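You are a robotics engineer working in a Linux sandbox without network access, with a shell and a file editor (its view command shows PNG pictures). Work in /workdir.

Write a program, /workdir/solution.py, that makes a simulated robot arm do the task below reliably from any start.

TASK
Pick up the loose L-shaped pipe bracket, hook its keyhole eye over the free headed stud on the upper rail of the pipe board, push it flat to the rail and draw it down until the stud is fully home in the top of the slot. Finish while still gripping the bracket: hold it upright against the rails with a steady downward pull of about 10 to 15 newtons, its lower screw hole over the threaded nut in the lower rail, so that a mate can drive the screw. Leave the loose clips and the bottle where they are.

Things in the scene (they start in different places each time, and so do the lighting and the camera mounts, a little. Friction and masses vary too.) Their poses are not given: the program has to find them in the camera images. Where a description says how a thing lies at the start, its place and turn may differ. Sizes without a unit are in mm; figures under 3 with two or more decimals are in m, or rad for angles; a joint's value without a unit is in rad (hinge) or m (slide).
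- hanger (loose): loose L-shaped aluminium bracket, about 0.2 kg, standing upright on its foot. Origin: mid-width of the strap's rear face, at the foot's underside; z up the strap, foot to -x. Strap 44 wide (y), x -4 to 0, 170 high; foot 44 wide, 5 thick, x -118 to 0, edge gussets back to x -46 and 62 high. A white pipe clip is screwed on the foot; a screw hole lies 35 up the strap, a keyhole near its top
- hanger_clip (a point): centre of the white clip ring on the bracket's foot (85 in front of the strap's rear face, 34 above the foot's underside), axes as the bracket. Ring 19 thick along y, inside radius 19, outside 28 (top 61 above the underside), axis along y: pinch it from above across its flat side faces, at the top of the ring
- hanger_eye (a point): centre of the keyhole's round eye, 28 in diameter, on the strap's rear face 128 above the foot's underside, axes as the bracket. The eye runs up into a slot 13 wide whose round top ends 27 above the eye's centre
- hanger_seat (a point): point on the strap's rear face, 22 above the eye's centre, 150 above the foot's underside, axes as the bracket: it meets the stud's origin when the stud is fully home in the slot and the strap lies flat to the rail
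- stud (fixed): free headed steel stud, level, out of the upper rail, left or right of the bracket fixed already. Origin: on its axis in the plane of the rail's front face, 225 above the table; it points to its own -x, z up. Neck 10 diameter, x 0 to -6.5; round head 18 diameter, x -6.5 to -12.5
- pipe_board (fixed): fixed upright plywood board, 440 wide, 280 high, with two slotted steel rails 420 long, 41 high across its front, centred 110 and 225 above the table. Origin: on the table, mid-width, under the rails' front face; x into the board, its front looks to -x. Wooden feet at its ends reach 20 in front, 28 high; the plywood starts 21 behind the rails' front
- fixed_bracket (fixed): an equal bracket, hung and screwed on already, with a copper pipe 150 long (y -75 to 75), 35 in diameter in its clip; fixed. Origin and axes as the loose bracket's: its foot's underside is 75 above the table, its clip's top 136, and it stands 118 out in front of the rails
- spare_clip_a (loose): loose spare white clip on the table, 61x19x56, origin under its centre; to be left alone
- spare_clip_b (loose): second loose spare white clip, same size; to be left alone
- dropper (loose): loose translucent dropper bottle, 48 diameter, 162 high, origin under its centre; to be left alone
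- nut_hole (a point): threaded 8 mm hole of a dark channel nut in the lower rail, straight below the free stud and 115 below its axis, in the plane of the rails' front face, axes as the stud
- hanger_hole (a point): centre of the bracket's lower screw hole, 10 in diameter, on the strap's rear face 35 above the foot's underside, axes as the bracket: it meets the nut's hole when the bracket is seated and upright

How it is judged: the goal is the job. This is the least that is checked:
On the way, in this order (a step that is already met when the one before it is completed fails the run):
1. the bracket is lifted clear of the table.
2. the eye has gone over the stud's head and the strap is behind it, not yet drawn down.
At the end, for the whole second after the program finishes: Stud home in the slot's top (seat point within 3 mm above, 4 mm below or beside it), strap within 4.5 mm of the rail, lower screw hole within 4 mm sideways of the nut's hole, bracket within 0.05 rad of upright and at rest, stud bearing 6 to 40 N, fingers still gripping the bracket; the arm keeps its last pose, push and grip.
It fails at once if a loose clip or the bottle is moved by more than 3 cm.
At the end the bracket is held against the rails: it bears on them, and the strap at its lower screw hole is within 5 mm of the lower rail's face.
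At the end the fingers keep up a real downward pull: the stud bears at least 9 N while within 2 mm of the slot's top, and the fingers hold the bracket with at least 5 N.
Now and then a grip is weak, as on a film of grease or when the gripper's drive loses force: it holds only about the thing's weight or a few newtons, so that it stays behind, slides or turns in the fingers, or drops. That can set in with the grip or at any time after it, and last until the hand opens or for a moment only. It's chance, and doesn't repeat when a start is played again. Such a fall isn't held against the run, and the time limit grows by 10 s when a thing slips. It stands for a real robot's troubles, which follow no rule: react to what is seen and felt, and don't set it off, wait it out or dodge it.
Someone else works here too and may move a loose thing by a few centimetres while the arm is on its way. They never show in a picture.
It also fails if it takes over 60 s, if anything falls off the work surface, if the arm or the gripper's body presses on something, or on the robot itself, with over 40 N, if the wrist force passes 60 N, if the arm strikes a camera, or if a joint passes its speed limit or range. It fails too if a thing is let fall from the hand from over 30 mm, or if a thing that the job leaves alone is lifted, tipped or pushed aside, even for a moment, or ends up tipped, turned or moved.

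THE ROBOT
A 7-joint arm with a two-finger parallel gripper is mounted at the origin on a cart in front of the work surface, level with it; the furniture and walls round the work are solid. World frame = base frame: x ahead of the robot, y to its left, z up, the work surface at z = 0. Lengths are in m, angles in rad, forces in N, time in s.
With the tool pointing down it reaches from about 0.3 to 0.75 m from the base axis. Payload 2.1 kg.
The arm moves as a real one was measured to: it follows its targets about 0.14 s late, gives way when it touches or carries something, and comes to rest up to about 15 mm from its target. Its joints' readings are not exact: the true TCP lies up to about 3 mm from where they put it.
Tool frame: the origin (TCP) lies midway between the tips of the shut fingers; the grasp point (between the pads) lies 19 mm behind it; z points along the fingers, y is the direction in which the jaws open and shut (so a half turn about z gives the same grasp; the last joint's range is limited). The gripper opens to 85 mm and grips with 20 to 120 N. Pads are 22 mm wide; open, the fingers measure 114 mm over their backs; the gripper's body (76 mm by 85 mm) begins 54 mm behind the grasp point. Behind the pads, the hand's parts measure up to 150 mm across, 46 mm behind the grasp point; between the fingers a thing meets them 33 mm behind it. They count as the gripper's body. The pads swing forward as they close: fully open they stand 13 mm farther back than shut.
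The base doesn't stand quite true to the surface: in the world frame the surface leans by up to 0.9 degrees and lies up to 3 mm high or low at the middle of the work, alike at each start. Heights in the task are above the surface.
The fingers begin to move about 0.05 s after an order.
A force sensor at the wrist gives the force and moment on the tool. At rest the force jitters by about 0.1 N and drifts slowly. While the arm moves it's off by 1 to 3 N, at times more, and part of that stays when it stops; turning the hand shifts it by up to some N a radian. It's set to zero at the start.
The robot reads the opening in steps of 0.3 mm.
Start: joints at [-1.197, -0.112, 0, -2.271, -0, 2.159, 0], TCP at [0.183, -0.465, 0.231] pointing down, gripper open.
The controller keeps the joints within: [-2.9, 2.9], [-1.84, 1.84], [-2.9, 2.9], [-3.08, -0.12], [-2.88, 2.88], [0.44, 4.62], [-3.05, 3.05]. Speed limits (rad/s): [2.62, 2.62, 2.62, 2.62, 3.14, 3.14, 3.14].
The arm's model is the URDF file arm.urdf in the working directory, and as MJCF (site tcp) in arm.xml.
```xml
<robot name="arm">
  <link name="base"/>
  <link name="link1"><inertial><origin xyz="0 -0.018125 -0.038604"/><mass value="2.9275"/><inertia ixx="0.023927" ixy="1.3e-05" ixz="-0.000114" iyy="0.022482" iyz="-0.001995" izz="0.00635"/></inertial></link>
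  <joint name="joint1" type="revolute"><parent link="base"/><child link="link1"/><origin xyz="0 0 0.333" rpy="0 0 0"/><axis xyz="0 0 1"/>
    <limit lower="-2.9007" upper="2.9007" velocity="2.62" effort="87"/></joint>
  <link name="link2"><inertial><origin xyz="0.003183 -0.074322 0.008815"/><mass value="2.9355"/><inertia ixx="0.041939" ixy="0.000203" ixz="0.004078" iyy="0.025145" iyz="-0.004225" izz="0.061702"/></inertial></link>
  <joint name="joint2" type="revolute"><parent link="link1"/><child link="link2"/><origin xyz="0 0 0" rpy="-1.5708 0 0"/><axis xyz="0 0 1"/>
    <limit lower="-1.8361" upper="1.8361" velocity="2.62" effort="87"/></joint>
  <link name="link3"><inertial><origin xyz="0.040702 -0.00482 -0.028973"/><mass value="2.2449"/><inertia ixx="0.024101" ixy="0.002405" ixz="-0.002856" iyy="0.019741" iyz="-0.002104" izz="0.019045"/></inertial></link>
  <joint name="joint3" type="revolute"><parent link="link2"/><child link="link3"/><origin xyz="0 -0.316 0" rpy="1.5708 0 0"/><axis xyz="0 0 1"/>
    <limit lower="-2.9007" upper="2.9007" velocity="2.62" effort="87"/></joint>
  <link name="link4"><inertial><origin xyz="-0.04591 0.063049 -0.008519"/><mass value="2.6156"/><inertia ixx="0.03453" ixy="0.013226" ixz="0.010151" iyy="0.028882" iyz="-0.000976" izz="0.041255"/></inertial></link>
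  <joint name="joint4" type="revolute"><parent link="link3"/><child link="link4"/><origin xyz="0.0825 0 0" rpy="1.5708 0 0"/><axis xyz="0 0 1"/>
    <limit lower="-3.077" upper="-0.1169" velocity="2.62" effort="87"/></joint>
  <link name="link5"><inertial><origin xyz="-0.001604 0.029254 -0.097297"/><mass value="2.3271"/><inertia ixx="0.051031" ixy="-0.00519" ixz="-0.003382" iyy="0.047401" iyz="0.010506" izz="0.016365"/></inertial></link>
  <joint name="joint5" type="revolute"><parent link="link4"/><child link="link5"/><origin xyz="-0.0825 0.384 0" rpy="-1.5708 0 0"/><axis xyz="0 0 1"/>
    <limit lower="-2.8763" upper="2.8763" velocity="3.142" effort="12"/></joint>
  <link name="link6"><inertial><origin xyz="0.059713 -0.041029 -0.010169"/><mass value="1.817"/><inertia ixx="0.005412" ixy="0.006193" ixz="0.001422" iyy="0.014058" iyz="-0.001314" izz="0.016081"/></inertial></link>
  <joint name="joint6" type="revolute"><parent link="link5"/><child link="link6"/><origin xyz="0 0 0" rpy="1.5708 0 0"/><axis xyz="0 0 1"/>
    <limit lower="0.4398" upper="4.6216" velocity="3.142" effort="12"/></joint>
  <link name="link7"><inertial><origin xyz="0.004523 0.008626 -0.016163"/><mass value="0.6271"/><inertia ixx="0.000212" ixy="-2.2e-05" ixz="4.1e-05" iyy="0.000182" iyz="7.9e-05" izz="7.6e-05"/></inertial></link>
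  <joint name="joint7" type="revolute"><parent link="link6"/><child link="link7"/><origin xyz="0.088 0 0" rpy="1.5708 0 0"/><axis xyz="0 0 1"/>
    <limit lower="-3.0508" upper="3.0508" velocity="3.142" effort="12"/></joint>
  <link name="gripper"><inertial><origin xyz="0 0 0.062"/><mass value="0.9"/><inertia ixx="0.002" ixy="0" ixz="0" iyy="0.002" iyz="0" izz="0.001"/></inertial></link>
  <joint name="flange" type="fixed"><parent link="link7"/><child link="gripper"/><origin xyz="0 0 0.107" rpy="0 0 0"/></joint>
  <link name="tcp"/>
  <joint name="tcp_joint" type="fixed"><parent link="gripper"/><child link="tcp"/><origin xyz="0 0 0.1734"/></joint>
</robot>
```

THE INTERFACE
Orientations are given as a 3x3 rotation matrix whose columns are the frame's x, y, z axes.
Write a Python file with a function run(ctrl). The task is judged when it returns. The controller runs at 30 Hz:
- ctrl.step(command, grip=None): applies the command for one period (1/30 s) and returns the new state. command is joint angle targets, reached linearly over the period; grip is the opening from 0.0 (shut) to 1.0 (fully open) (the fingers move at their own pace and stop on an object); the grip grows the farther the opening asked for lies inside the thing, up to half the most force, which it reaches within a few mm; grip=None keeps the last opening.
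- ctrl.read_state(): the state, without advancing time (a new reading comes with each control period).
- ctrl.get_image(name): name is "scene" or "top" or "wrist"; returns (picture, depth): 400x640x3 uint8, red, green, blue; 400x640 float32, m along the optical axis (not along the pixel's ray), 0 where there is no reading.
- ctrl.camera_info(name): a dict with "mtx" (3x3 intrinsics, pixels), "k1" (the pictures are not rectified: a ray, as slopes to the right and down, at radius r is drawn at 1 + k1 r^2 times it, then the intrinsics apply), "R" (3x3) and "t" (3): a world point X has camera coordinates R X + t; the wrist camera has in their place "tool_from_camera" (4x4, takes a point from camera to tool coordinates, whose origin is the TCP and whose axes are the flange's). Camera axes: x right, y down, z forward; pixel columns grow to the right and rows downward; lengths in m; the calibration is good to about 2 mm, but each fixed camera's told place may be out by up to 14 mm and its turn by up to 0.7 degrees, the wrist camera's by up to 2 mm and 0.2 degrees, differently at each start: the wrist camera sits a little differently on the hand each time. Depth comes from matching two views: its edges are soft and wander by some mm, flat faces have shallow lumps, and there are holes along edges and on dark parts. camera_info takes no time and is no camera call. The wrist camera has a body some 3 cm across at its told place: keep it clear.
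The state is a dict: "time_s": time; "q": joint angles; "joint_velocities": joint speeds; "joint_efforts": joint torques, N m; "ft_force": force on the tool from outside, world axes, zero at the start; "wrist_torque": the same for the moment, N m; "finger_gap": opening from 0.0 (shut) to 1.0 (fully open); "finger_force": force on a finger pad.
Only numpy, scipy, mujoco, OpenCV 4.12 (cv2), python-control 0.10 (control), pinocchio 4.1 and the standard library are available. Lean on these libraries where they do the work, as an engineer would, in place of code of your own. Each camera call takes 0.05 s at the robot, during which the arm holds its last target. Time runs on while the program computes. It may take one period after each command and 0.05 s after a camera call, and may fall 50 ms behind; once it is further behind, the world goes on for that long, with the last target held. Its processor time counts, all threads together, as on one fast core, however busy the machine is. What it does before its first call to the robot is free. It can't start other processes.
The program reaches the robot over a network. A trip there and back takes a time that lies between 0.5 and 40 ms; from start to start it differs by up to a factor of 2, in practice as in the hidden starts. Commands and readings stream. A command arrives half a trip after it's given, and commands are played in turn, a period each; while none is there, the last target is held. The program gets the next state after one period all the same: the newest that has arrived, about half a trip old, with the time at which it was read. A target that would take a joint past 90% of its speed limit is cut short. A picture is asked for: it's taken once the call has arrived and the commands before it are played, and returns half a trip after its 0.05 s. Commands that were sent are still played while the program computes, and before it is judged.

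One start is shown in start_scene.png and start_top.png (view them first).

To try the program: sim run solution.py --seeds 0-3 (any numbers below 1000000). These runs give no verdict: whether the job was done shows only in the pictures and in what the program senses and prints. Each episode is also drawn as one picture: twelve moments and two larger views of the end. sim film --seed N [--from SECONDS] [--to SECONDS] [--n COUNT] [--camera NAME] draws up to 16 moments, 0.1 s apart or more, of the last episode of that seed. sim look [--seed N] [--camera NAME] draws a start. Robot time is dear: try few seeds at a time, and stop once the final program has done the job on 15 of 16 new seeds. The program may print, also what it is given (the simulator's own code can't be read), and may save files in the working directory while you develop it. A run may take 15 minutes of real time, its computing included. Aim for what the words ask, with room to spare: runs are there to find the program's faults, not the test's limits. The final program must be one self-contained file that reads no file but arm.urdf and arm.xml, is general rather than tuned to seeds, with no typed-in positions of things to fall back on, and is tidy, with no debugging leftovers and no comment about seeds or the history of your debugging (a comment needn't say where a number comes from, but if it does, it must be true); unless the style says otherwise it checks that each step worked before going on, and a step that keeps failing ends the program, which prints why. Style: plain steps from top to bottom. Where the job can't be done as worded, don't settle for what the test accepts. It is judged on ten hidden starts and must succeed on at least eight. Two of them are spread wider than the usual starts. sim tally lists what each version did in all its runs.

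View /workdir/start_scene.png

View /workdir/start_top.png

```bash
cd /workdir; ls -la; cat arm.xml; sim --help; nproc
```

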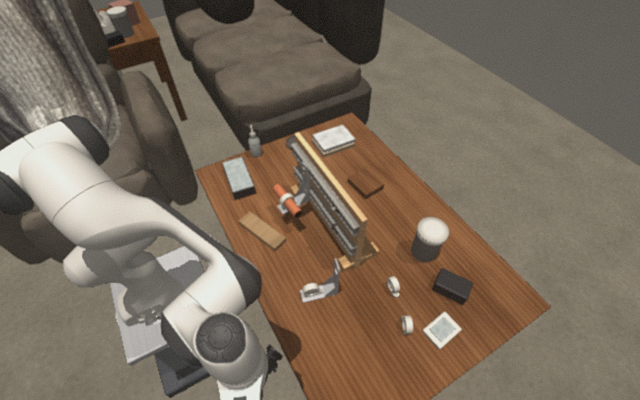

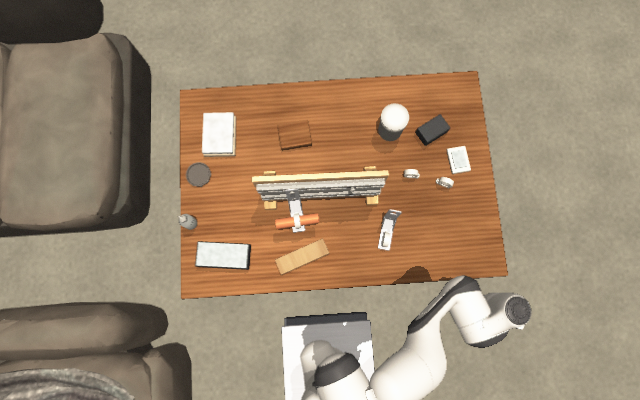

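```text
total 800
drwxr-xr-x  3 agent agent   4096 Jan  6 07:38 .
drwxr-xr-x 23 root  root    4096 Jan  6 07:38 ..
-rw-r--r--  1 agent agent   3548 Jan  1  1970 arm.urdf
-rw-r--r--  1 agent agent   2514 Jan  1  1970 arm.xml
drwxr-xr-x  2 agent agent   4096 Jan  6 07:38 pics
-rw-r--r--  1 agent agent 439391 Jan  1  1970 start_scene.png
-rw-r--r--  1 agent agent 355875 Jan  1  1970 start_top.png
<mujoco model="arm">
  <compiler angle="radian" eulerseq="XYZ"/>
  <worldbody>
    <body name="link1" pos="0 0 0.333" euler="0 0 0">
      <joint name="joint1" axis="0 0 1" range="-2.9007 2.9007" armature="0.258"/>
      <inertial pos="0 -0.018125 -0.038604" mass="2.9275" fullinertia="0.023927 0.022482 0.00635 1.3e-05 -0.000114 -0.001995"/>
      <body name="link2" pos="0 0 0" euler="-1.5708 0 0">
        <joint name="joint2" axis="0 0 1" range="-1.8361 1.8361" armature="0.307"/>
        <inertial pos="0.003183 -0.074322 0.008815" mass="2.9355" fullinertia="0.041939 0.025145 0.061702 0.000203 0.004078 -0.004225"/>
        <body name="link3" pos="0 -0.316 0" euler="1.5708 0 0">
          <joint name="joint3" axis="0 0 1" range="-2.9007 2.9007" armature="0.185"/>
          <inertial pos="0.040702 -0.00482 -0.028973" mass="2.2449" fullinertia="0.024101 0.019741 0.019045 0.002405 -0.002856 -0.002104"/>
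          <body name="link4" pos="0.0825 0 0" euler="1.5708 0 0">
            <joint name="joint4" axis="0 0 1" range="-3.077 -0.1169" armature="0.19"/>
            <inertial pos="-0.04591 0.063049 -0.008519" mass="2.6156" fullinertia="0.03453 0.028882 0.041255 0.013226 0.010151 -0.000976"/>
            <body name="link5" pos="-0.0825 0.384 0" euler="-1.5708 0 0">
              <joint name="joint5" axis="0 0 1" range="-2.8763 2.8763" armature="0.03"/>
              <inertial pos="-0.001604 0.029254 -0.097297" mass="2.3271" fullinertia="0.051031 0.047401 0.016365 -0.00519 -0.003382 0.010506"/>
              <body name="link6" pos="0 0 0" euler="1.5708 0 0">
                <joint name="joint6" axis="0 0 1" range="0.4398 4.6216" armature="0.056"/>
                <inertial pos="0.059713 -0.041029 -0.010169" mass="1.817" fullinertia="0.005412 0.014058 0.016081 0.006193 0.001422 -0.001314"/>
                <body name="link7" pos="0.088 0 0" euler="1.5708 0 0">
                  <joint name="joint7" axis="0 0 1" range="-3.0508 3.0508" armature="0.037"/>
                  <inertial pos="0.004523 0.008626 -0.016163" mass="0.6271" fullinertia="0.000212 0.000182 7.6e-05 -2.2e-05 4.1e-05 7.9e-05"/>
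                  <body name="gripper" pos="0 0 0.107" euler="0 0 0">
                    <inertial pos="0 0 0.062" mass="0.9" diaginertia="0.002 0.002 0.001"/>
                    <site name="tcp" pos="0 0 0.1734"/>
                  </body>
                </body>
              </body>
            </body>
          </body>
        </body>
      </body>
    </body>
  </worldbody>
</mujoco>usage: sim [-h] {run,look,film,tally} ...

positional arguments:
  {run,look,film,tally}

options:
  -h, --help            show this help message and exit
4
```

```bash
cd /workdir; sim run --help; sim look --help; sim film --help; sim tally; for s in 1 2 3 4 5 6; do sim look --seed $s --camera top; done; sim look --seed 1 --camera wrist; ls pics
```

```text
usage: sim run [-h] [--seeds SEEDS] [--film] program

positional arguments:
  program

options:
  -h, --help     show this help message and exit
  --seeds SEEDS
  --film
usage: sim look [-h] [--seed SEED] [--camera CAMERA]

options:
  -h, --help       show this help message and exit
  --seed SEED
  --camera CAMERA
usage: sim film [-h] [--seed SEED] [--from START] [--to STOP] [--n N]
                [--camera CAMERA]

options:
  -h, --help       show this help message and exit
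  --seed SEED
  --from START
  --to STOP
  --n N
  --camera CAMERA
no runs yet
picture: /workdir/pics/look_1.png
picture: /workdir/pics/look_2.png
picture: /workdir/pics/look_3.png
picture: /workdir/pics/look_4.png
picture: /workdir/pics/look_5.png
picture: /workdir/pics/look_6.png
picture: /workdir/pics/look_7.png
look_1.png
look_2.png
look_3.png
look_4.png
look_5.png
look_6.png
look_7.png
```

```bash
cd /workdir; python3 -c "
import cv2,numpy as np
ims=[cv2.imread(f'pics/look_{i}.png') for i in range(1,8)]
print([i.shape for i in ims])
cv2.imwrite('m.png',np.vstack([np.hstack(ims[i:i+2]) for i in (0,2,4)]))"
```

View /workdir/m.png

View /workdir/pics/look_7.png

```text
[(400, 640, 3), (400, 640, 3), (400, 640, 3), (400, 640, 3), (400, 640, 3), (400, 640, 3), (400, 640, 3)]
```

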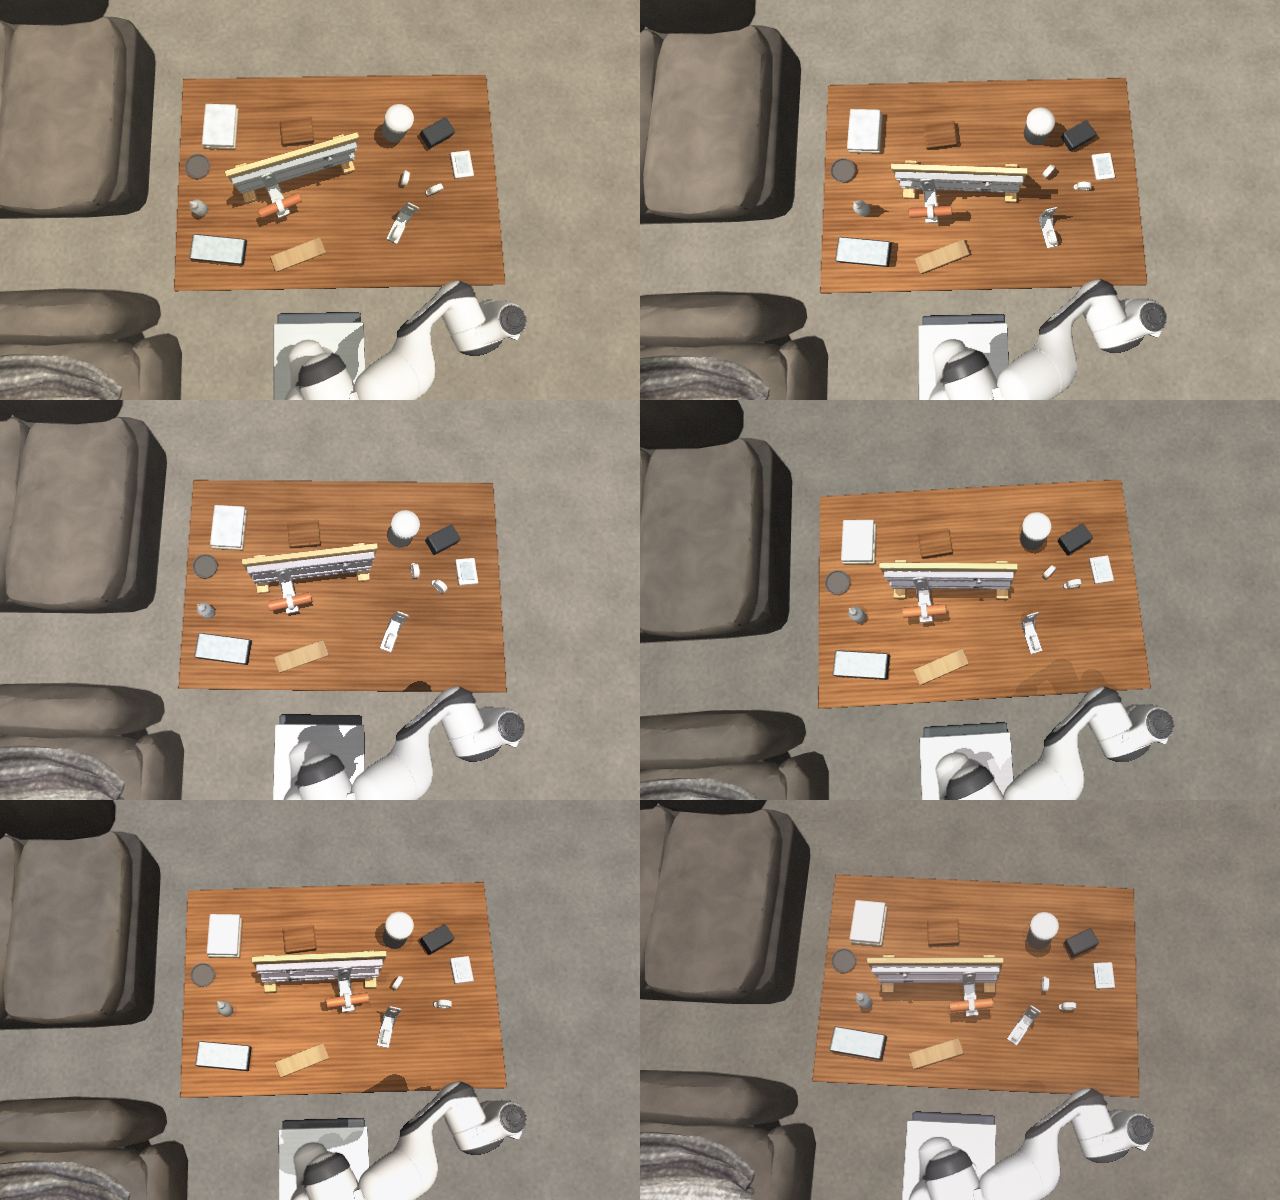

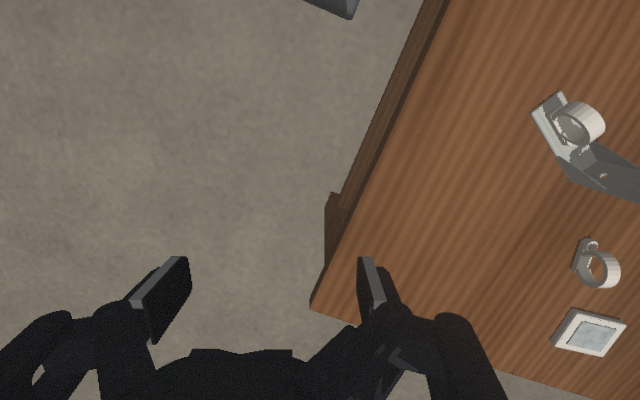

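```bash
cd /workdir; mkdir -p dev; cat > dev/p0.py <<'E'
import pickle,time,numpy as np
def run(ctrl):
    d={}
    for n in ("top","scene","wrist"):
        d[n]=(ctrl.get_image(n),ctrl.camera_info(n)); print(n,ctrl.camera_info(n))
    d['s']=ctrl.read_state(); print(d['s'])
    pickle.dump(d,open('/workdir/dev/p0_%d.pkl'%(time.time()*1000%1e9),'wb'))
E
sim run dev/p0.py --seeds 1; ls dev
```

```text
seed 1: ran (1.47 s)
  peaks (forces smoothed over 0.04 s; joint_speed as a share of its limit): {'wrist_N': 0.03, 'joint_speed': 0.0}
  printed:
    top {'mtx': array([[475.15143068,   0.        , 323.68640823],
           [  0.        , 475.15143068, 196.63383543],
           [  0.        ,   0.        ,   1.        ]]), 'k1': -0.031081569003852016, 'R': array([[-0.01863389, -0.99974562, -0.0127075 ],
           [-0.98006589,  0.02077851, -0.19758314],
           [ 0.19779692,  0.00877244, -0.98020377]]), 't': array([0.00410363, 0.58088507, 1.64245032])}
    scene {'mtx': array([[345.80168092,   0.        , 322.85593635],
           [  0.        , 345.80168092, 204.03017079],
           [  0.        ,   0.        ,   1.        ]]), 'k1': -0.04306507577191872, 'R': array([[ 0.85170312, -0.52401947, -0.00232163],
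           [-0.39851692, -0.64483083, -0.65220967],
           [ 0.34027351,  0.55641423, -0.75803506]]), 't': array([-0.52937267,  0.33442191,  1.08767845])}
    wrist {'mtx': array([[289.58930487,   0.        , 319.79409286],
           [  0.        , 289.58930487, 200.16830482],
           [  0.        ,   0.        ,   1.        ]]), 'k1': -0.03159707277342102, 'tool_from_camera': array([[-2.94414719e-04,  9.50054789e-01,  3.12083020e-01,
            -7.96587263e-02],
           [-9.99999929e-01, -3.53754734e-04,  1.33527551e-04,
            -2.30236966e-02],
           [ 2.37259335e-04, -3.12082958e-01,  9.50054825e-01,
            -1.42746297e-01],
           [ 0.00000000e+00,  0.00000000e+00,  0.00000000e+00,
             1.00000000e+00]])}
    {'time_s': 0.175, 'q': array([-1.19700032e+00, -1.10564434e-01,  5.28221165e-05, -2.27054044e+00,
           -1.76229429e-05,  2.15907099e+00, -6.82920945e-06]), 'joint_velocities': array([-1.39036739e-05, -8.91274227e-05, -7.40151921e-04,  4.08665705e-04,
           -5.64762537e-04, -1.08996490e-03, -6.82684627e-04]), 'joint_efforts': array([ -0.21532468, -26.69591701,  -0.33881966,  23.02065277,
             0.6858876 ,   2.45384187,  -0.06127477]), 'ft_force': array([ 0.0292318 , -0.05016832, -0.07080192]), 'wrist_torque': array([ 0.00129724,  0.00374405, -0.01001791]), 'finger_force': 0.0, 'finger_gap': 0.9983957845433256}
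1 run
p0.py
p0_221193209.pkl
```

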